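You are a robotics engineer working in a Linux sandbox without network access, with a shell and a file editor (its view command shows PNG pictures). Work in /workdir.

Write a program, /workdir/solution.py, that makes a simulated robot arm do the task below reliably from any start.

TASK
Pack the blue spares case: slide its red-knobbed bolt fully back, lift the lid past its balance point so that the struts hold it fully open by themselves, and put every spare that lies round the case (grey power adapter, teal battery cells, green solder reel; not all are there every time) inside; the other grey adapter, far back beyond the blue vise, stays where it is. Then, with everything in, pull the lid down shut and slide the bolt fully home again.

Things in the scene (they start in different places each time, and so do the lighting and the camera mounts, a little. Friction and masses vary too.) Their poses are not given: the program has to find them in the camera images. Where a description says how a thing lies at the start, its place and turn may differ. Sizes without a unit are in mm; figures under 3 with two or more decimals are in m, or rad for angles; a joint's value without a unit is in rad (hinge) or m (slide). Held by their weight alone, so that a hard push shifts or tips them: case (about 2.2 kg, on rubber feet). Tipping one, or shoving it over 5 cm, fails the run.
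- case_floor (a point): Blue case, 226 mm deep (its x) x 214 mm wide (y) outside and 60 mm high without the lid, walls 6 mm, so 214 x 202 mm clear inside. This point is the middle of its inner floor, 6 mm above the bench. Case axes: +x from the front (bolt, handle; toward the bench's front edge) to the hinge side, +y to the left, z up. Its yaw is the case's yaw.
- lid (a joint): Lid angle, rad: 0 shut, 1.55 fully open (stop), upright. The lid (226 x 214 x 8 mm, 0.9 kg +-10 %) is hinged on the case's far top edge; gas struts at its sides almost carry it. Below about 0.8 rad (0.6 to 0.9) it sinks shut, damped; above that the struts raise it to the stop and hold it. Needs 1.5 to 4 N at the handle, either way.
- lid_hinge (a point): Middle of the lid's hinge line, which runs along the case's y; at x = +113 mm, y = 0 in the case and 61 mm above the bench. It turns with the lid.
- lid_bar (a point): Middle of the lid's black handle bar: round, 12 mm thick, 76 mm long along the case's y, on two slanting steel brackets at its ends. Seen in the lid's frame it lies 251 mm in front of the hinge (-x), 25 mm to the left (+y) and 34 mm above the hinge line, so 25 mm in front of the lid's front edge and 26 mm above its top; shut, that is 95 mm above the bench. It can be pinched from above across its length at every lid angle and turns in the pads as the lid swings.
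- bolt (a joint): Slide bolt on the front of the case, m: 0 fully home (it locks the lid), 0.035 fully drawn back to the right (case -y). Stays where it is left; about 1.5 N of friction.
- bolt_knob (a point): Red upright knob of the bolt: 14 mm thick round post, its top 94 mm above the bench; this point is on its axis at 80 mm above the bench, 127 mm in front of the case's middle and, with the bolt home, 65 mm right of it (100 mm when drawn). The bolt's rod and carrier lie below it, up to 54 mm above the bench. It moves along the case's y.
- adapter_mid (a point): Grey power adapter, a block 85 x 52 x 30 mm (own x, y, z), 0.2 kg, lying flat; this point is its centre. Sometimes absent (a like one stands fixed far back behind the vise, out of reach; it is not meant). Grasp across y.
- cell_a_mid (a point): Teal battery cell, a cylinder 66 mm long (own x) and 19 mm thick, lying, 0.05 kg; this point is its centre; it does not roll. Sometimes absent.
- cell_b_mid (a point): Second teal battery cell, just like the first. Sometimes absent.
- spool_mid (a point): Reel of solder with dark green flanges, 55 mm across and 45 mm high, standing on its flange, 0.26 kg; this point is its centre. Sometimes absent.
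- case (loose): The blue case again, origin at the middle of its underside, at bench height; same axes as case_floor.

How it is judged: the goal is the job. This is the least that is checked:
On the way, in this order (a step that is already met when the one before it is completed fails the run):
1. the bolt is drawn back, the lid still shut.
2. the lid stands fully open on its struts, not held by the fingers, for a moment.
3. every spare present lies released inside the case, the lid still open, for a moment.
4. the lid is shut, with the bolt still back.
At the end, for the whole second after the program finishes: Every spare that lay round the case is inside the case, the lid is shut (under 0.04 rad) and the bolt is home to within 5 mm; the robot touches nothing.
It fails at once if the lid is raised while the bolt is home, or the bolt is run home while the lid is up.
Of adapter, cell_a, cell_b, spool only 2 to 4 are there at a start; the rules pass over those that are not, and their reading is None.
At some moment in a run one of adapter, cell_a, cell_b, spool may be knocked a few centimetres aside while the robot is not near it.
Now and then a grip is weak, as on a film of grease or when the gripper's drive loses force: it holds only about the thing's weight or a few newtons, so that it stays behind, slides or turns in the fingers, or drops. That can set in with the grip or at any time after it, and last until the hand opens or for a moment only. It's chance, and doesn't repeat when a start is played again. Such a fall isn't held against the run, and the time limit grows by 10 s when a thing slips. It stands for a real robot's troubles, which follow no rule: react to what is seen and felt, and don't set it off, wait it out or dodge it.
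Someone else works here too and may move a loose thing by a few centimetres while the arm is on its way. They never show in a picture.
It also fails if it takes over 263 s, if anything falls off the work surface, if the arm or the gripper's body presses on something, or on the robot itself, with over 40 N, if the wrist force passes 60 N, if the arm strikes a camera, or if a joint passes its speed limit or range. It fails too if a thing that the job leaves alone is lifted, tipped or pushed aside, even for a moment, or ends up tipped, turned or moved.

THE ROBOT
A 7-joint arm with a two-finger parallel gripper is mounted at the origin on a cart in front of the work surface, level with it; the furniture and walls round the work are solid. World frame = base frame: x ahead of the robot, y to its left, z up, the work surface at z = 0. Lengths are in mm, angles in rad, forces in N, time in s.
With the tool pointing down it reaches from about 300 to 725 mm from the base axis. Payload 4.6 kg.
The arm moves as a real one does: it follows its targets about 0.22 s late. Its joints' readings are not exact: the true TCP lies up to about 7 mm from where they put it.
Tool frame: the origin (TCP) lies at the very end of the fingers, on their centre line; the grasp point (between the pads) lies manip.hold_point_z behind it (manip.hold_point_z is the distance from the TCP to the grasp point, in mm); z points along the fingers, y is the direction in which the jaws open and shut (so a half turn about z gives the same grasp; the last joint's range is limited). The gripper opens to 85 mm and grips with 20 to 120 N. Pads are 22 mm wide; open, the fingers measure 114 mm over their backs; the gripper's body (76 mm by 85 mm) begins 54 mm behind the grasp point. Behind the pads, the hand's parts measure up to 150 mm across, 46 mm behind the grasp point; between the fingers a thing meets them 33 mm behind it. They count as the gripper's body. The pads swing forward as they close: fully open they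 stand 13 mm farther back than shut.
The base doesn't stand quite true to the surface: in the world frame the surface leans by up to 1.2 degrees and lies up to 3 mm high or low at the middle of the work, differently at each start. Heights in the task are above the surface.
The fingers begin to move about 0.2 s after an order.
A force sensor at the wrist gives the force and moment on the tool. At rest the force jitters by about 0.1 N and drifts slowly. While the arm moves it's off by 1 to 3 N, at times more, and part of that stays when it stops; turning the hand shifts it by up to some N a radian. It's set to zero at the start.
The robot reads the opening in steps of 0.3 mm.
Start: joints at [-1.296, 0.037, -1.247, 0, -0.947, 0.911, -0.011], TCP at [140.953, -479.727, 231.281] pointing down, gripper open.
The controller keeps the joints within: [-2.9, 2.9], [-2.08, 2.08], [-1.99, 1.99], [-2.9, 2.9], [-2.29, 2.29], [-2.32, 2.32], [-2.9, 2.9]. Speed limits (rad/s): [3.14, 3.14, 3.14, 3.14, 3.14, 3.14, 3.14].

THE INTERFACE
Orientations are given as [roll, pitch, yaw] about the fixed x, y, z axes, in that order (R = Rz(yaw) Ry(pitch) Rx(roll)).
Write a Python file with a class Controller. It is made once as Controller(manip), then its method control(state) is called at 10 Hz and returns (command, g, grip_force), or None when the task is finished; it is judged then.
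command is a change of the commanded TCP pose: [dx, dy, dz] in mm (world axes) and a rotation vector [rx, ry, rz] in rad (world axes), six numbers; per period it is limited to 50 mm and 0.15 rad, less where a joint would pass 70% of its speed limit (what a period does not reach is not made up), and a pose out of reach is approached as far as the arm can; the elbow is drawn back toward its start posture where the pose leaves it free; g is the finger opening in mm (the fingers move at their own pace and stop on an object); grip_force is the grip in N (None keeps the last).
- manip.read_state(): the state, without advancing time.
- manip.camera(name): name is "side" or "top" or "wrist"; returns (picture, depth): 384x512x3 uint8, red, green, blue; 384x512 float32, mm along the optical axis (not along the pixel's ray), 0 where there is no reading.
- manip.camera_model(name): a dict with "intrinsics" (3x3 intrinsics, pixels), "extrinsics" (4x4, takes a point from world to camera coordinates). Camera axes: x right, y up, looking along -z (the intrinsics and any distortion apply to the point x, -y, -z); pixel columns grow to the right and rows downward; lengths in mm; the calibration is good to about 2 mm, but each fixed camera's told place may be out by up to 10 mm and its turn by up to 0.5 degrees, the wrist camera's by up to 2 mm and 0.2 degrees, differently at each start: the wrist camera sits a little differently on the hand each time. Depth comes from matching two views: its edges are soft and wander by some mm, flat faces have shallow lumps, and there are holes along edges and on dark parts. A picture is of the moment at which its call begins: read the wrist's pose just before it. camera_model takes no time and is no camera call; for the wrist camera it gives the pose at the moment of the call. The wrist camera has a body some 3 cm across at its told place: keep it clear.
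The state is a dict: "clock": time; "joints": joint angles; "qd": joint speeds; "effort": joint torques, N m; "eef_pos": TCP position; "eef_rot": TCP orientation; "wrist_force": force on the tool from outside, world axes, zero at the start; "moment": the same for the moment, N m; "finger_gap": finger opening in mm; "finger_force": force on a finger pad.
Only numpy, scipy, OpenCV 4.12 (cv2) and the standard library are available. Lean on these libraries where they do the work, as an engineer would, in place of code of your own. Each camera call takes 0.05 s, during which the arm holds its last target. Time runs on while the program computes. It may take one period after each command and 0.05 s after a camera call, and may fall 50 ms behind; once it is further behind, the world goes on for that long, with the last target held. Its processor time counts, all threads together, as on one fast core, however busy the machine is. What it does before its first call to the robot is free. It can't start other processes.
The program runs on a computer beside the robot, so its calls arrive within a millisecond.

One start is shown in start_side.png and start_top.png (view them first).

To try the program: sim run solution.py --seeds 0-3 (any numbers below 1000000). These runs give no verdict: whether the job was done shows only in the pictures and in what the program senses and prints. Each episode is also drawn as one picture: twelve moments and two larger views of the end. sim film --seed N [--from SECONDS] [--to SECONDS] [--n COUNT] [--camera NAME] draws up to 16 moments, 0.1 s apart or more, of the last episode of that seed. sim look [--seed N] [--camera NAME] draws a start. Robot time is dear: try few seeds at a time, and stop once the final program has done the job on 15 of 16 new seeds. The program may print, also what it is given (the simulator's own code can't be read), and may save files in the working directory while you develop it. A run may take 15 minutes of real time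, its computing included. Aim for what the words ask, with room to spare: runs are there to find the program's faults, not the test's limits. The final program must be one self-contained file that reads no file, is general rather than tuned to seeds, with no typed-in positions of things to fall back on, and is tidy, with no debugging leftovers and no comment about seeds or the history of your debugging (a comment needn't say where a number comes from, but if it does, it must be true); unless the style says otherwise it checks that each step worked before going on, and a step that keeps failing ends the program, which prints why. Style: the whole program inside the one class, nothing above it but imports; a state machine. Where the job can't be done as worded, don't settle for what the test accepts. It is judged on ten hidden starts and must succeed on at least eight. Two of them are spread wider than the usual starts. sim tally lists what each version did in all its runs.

View /workdir/start_side.png

View /workdir/start_top.png

```bash
cd /workdir; ls -la; sim --help; sim run --help; sim look --help; sim film --help; nproc; python3 --version
```

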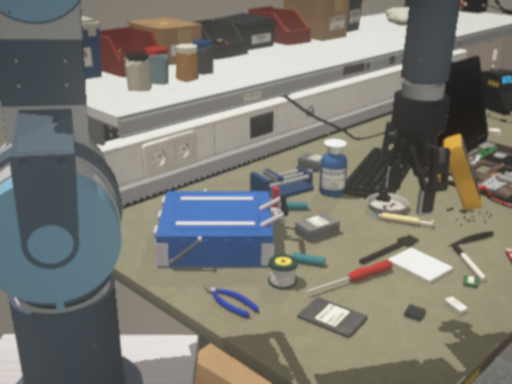

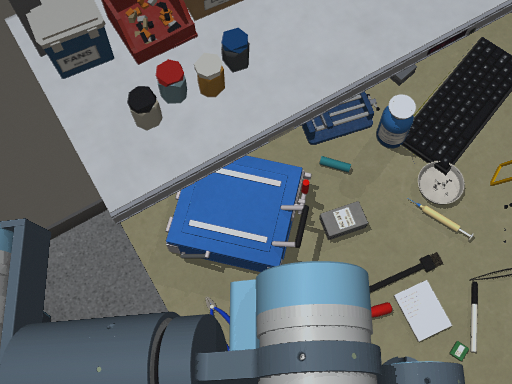

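```text
total 500
drwxr-xr-x  3 agent agent   4096 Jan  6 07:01 .
drwxr-xr-x 23 root  root    4096 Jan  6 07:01 ..
drwxr-xr-x  2 agent agent   4096 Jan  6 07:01 pics
-rw-r--r--  1 agent agent 221588 Jan  1  1970 start_side.png
-rw-r--r--  1 agent agent 272808 Jan  1  1970 start_top.png
usage: sim [-h] {run,look,film,tally} ...

positional arguments:
  {run,look,film,tally}

options:
  -h, --help            show this help message and exit
usage: sim run [-h] [--seeds SEEDS] [--film] program

positional arguments:
  program

options:
  -h, --help     show this help message and exit
  --seeds SEEDS
  --film
usage: sim look [-h] [--seed SEED] [--camera CAMERA]

options:
  -h, --help       show this help message and exit
  --seed SEED
  --camera CAMERA
usage: sim film [-h] [--seed SEED] [--from START] [--to STOP] [--n N]
                [--camera CAMERA]

options:
  -h, --help       show this help message and exit
  --seed SEED
  --from START
  --to STOP
  --n N
  --camera CAMERA
4
Python 3.13.15
```

```bash
cd /workdir; for s in 1 2 3; do sim look --seed $s; done; sim look --seed 1 --camera wrist; ls pics; sim tally; python3 -c "import cv2, scipy, numpy; print(cv2.__version__, scipy.__version__, numpy.__version__)"; python3 -c "import matplotlib"
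```

```text
picture: /workdir/pics/look_1.png
picture: /workdir/pics/look_2.png
picture: /workdir/pics/look_3.png
picture: /workdir/pics/look_4.png
look_1.png
look_2.png
look_3.png
look_4.png
no runs yet
4.12.0 1.16.1 2.3.5
Traceback (most recent call last):
  File "<string>", line 1, in <module>
    import matplotlib
ModuleNotFoundError: No module named 'matplotlib'
```

View /workdir/pics/look_1.png

View /workdir/pics/look_2.png

View /workdir/pics/look_3.png

View /workdir/pics/look_4.png

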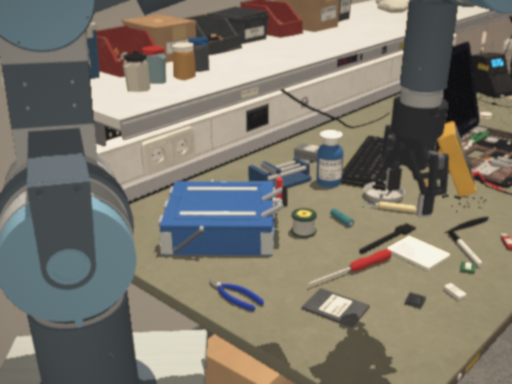

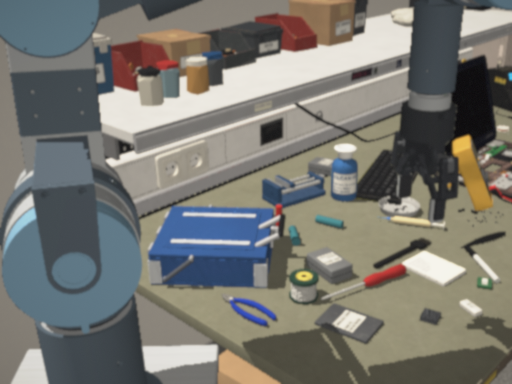

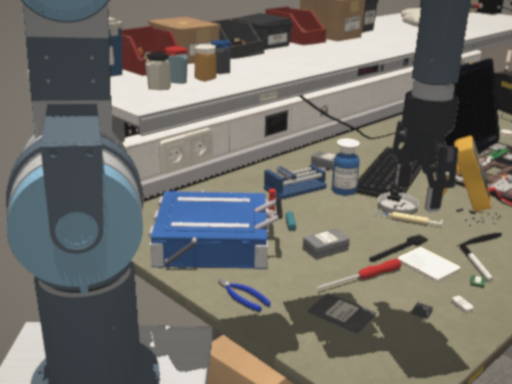

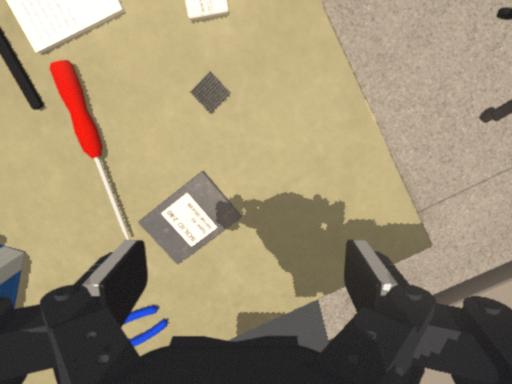

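```bash
cd /workdir; mkdir -p dev; cat > dev/p0.py <<'E'
import numpy as np, pickle
class Controller:
    def __init__(s, m):
        s.m=m
    def control(s, st):
        np.set_printoptions(precision=3, suppress=True)
        print(st, s.m.hold_point_z, [a for a in dir(s.m) if not a.startswith('_')])
        d={}
        for c in ('side','top','wrist'):
            mod=s.m.camera_model(c); im,de=s.m.camera(c)
            print(c,mod, np.linalg.inv(mod['extrinsics']))
            d[c]=(im,de,mod)
        d['st']=st
        pickle.dump(d,open('/workdir/dev/p0.pkl','wb'))
        return None
E
sim run dev/p0.py --seeds 0
```

```text
seed 0: ran (1.45 s)
  peaks (forces smoothed over 0.04 s; joint_speed as a share of its limit): {'wrist_N': 0.04, 'joint_speed': 0.0}
  printed:
    {'clock': 0.0, 'joints': array([-1.296,  0.037, -1.247,  0.   , -0.947,  0.911, -0.011]), 'qd': array([-0.001, -0.   , -0.001, -0.   ,  0.001,  0.002,  0.   ]), 'effort': array([ -0.223, -50.073,  48.215,  -2.435,   7.102,   0.018,   0.024]), 'eef_pos': array([ 140.926, -479.534,  231.024]), 'eef_rot': array([-3.142,  0.001, -1.285]), 'wrist_force': array([0., 0., 0.]), 'moment': array([-0.003, -0.002, -0.005]), 'finger_force': 0.0, 'finger_gap': 85.43999999999998} 18.700000000000003 ['Unreachable', 'camera', 'camera_model', 'hold_point_z', 'read_state']
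    side {'intrinsics': array([[620.554,   0.   , 259.386],
           [  0.   , 620.554, 199.925],
           [  0.   ,   0.   ,   1.   ]]), 'extrinsics': array([[  -0.036,   -0.999,   -0.032, -238.614],
           [   0.417,   -0.044,    0.908, -286.488],
           [  -0.908,    0.019,    0.418, -909.659],
           [   0.   ,    0.   ,    0.   ,    1.   ]])} [[  -0.036    0.417   -0.908 -715.503]
     [  -0.999   -0.044    0.019 -233.203]
     [  -0.032    0.908    0.418  632.585]
     [   0.       0.       0.       1.   ]]
    top {'intrinsics': array([[675.224,   0.   , 264.639],
           [  0.   , 675.224, 197.426],
           [  0.   ,   0.   ,   1.   ]]), 'extrinsics': array([[    0.172,    -0.985,    -0.01 ,  -315.289],
           [    0.922,     0.157,     0.353,  -467.017],
           [   -0.346,    -0.07 ,     0.936, -1236.055],
           [    0.   ,     0.   ,     0.   ,     1.   ]])} [[   0.172    0.922   -0.346   57.162]
     [  -0.985    0.157   -0.07  -323.136]
     [  -0.01     0.353    0.936 1318.203]
     [   0.       0.       0.       1.   ]]
    wrist {'intrinsics': array([[330.249,   0.   , 260.4  ],
           [  0.   , 330.249, 187.454],
           [  0.   ,   0.   ,   1.   ]]), 'extrinsics': array([[  -0.959,   -0.282,   -0.   ,   -5.346],
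           [   0.272,   -0.925,   -0.263, -448.874],
           [   0.074,   -0.253,    0.965, -509.901],
           [   0.   ,    0.   ,    0.   ,    1.   ]])} [[  -0.959    0.272    0.074  154.972]
     [  -0.282   -0.925   -0.253 -545.754]
     [  -0.      -0.263    0.965  373.7  ]
     [   0.       0.       0.       1.   ]]
1 run
```

```bash
cd /workdir; cat > dev/u.py <<'E'
import numpy as np, cv2, pickle
def cloud(de,mod):
    K=mod['intrinsics'];T=np.linalg.inv(mod['extrinsics'])
    v,u=np.mgrid[:384,:512]
    p=np.stack([(u-K[0,2])/K[0,0]*de,-(v-K[1,2])/K[1,1]*de,-de],-1)
    return p@T[:3,:3].T+T[:3,3]
def ortho(views,x0=0,x1=900,y0=-800,y1=200,res=1.0,zmax=400):
    H=int((x1-x0)/res);W=int((y1-y0)/res)
    im=np.zeros((H,W,3),np.uint8);z=np.full((H,W),-50.)
    for rgb,de,mod in views:
        P=cloud(de,mod);ok=(de>0)&(P[...,2]<zmax)&(P[...,2]>-40)
        p=P[ok];c=rgb[ok];o=np.argsort(p[:,2]);p=p[o];c=c[o]
        for a in (0,1):
          for b in (0,1):
            r=((x1-p[:,0])/res).astype(int)+a;q=((y1-p[:,1])/res).astype(int)+b
            k=(r>=0)&(r<H)&(q>=0)&(q<W)
            im[r[k],q[k]]=c[k];z[r[k],q[k]]=p[k,2]
    return im[...,::-1].copy(),z
E
python3 - <<'E'
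import sys;sys.path.insert(0,'dev')
from u import *
d=pickle.load(open('dev/p0.pkl','rb'))
o=[]
for c in ('top','side'):
    im,z=ortho([d[c]],zmax=450,res=1.25)
    zz=cv2.applyColorMap(np.clip((z+20)*255/400,0,255).astype(np.uint8),cv2.COLORMAP_TURBO)
    for I in (im,zz):
      for x in range(0,900,100): cv2.putText(I,str(x),(0,int((900-x)/1.25)),0,.4,(255,255,255))
      for y in range(-800,200,100): cv2.putText(I,str(y),(int((200-y)/1.25),12),0,.4,(255,255,255))
    o.append(np.hstack([im,zz]))
cv2.imwrite('dev/a.png',np.vstack(o))
o=[]
for c in ('top','side','wrist'):
    z=cloud(d[c][1],d[c][2])[...,2]
    zz=cv2.applyColorMap(np.clip((z+20)*255/130,0,255).astype(np.uint8),cv2.COLORMAP_TURBO);zz[d[c][1]==0]=0
    o.append(np.vstack([d[c][0][...,::-1],zz]))
cv2.imwrite('dev/b.png',np.hstack(o))
E
```

View /workdir/dev/a.png

View /workdir/dev/b.png

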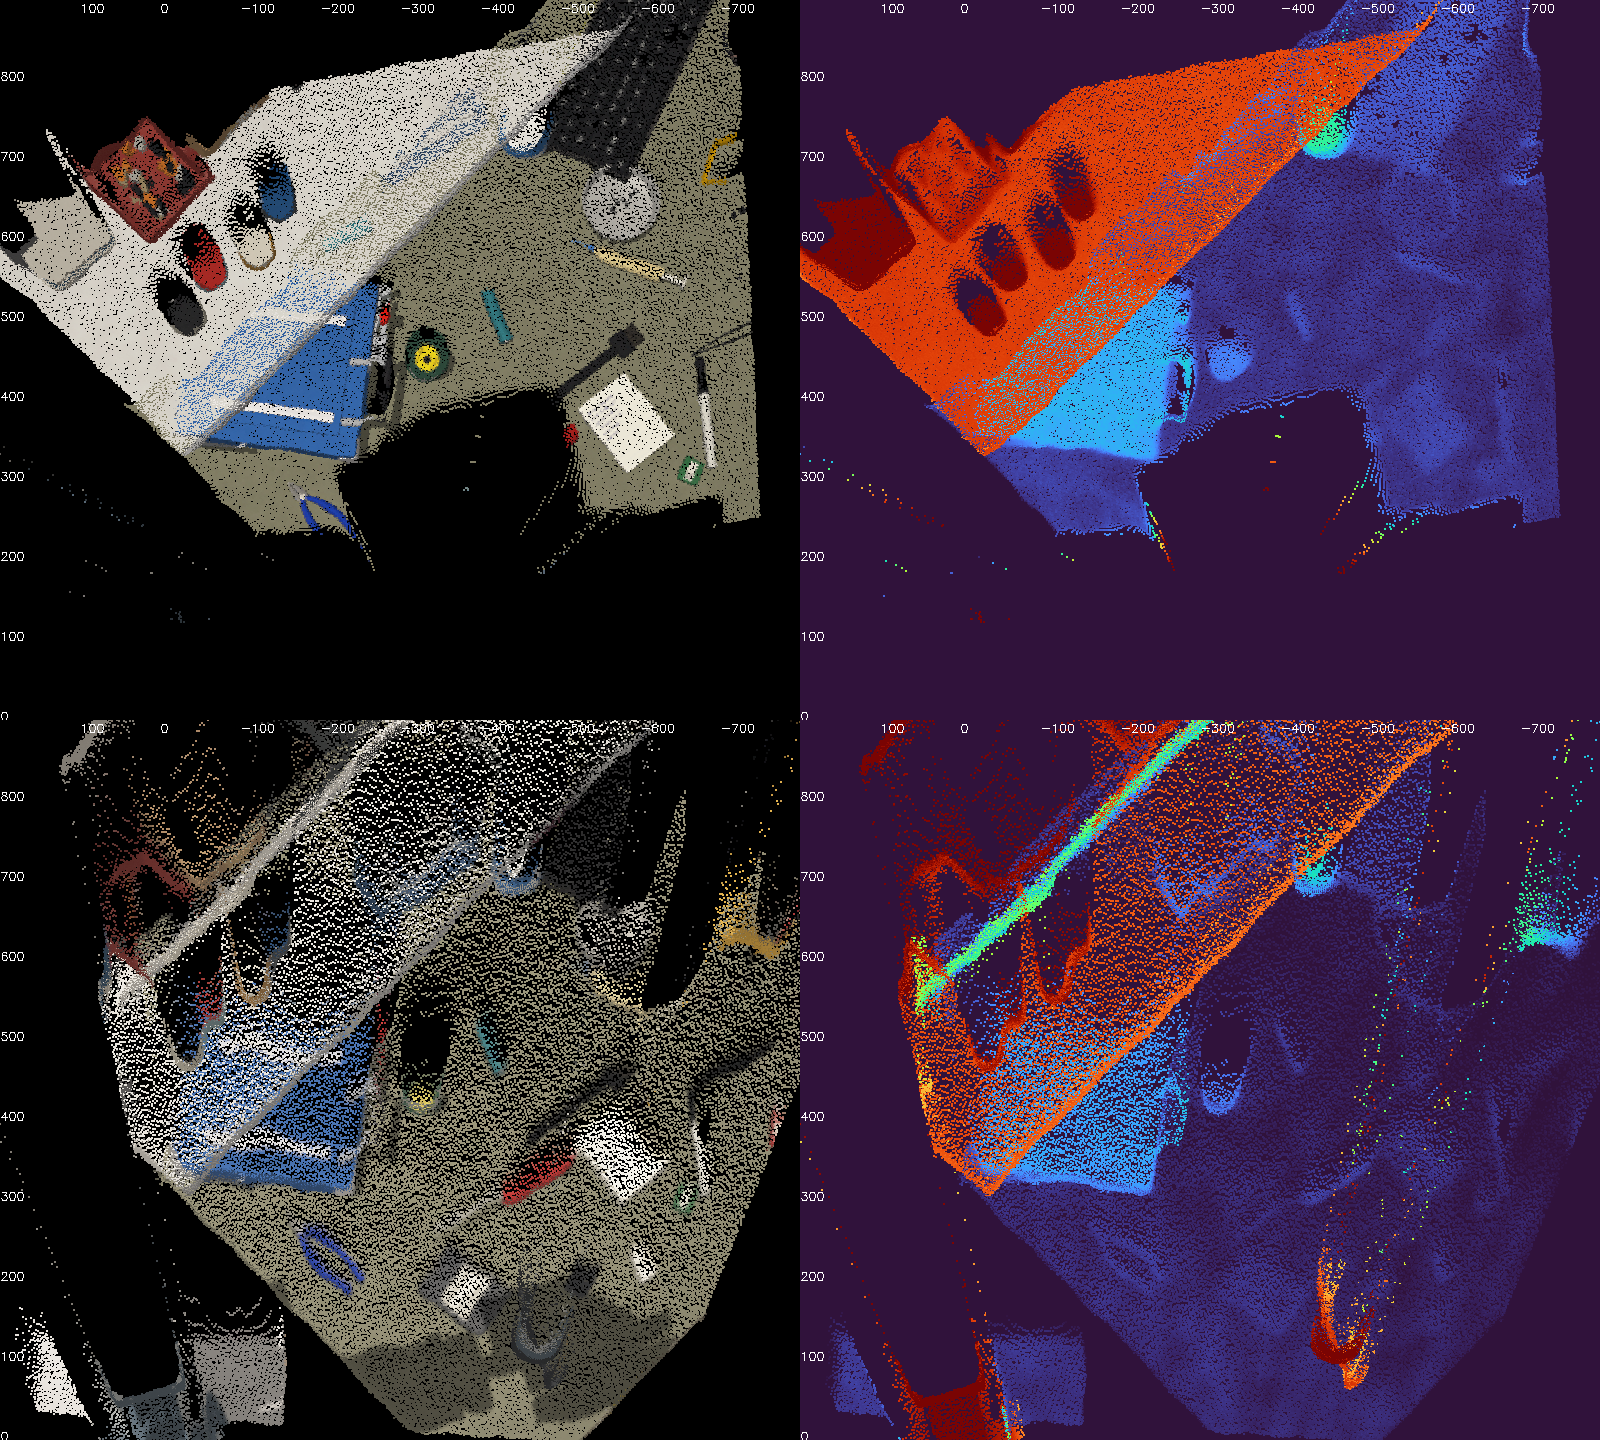

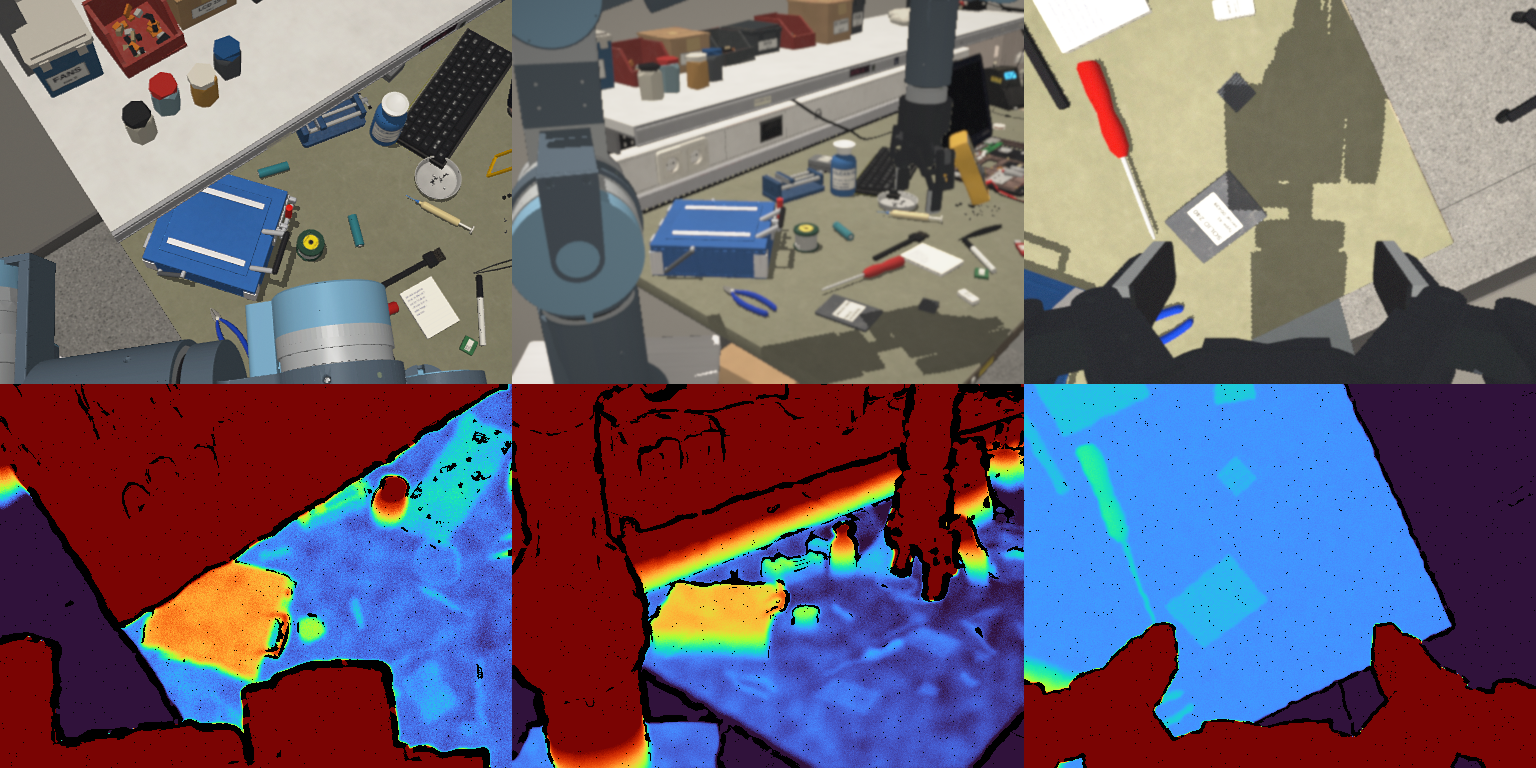

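```bash
cd /workdir; python3 - <<'E'
import sys;sys.path.insert(0,'dev')
from u import *
np.set_printoptions(precision=1,suppress=True)
d=pickle.load(open('dev/p0.pkl','rb'))
P=cloud(*d['top'][1:]);S=cloud(*d['side'][1:])
for uv in [(120,200),(200,160),(300,90),(400,30),(110,215),(220,220),(160,250),(250,190),(289,211),(273,169),(150,260),(250,290)]: print('top',uv,P[uv[1],uv[0]])
for uv in [(110,110),(120,125),(200,100),(300,70),(380,40)]: print('side',uv,S[uv[1],uv[0]])
# section
n=np.array([1,1])/2**.5; t=np.array([1,-1])/2**.5
im=np.zeros((900,1200,3),np.uint8)+60
for X,c in ((S,'side'),(P,'top')):
  ok=(d[c][1]>0)&(X[...,:2]@t>200)&(X[...,:2]@t<700)
  p=X[ok];col=d[c][0][ok]
  a=(p[:,:2]@n*1.5+200).astype(int);b=(850-p[:,2]*1.5).astype(int);k=(a>=0)&(a<1200)&(b>=0)&(b<900)
  im[b[k],a[k]]=col[k][:,::-1]
for z in range(0,600,50): cv2.putText(im,str(z)+'-',(0,int(850-z*1.5)+4),0,.4,(0,255,255))
for z in range(0,700,50): cv2.putText(im,'|'+str(z),(int(200+z*1.5),890),0,.4,(0,255,255))
cv2.imwrite('dev/a.png',im)
cv2.imwrite('dev/b.png',np.hstack([cv2.resize(d['side'][0][:288,60:384,::-1],None,fx=3,fy=3,interpolation=cv2.INTER_CUBIC),cv2.resize(d['top'][0][60:348,100:380,::-1],None,fx=3,fy=3,interpolation=cv2.INTER_CUBIC)]))
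E
```

View /workdir/dev/a.png

View /workdir/dev/b.png

```text
top (120, 200) [383.2 -24.7 321.4]
top (200, 160) [ 472.5 -134.9  319.8]
top (300, 90) [ 628.4 -274.2  316.3]
top (400, 30) [ 776.7 -428.3  314. ]
top (110, 215) [355.8 -15.7 322.6]
top (220, 220) [ 457.2 -152.8   71.6]
top (160, 250) [378.  -51.1  72.4]
top (250, 190) [ 530.4 -198.8   67.4]
top (289, 211) [ 500.  -282.2   66.6]
top (273, 169) [ 604.8 -232.6   15. ]
top (150, 260) [358.  -34.3  61.6]
top (250, 290) [ 333.5 -234.4   58.8]
side (110, 110) [419.2  16.1 309.2]
side (120, 125) [323.6 -18.5 309.1]
side (200, 100) [ 463.8 -149.8  309.2]
side (300, 70) [ 719.5 -368.8  300.8]
side (380, 40) [1078.7 -632.9  295. ]
```

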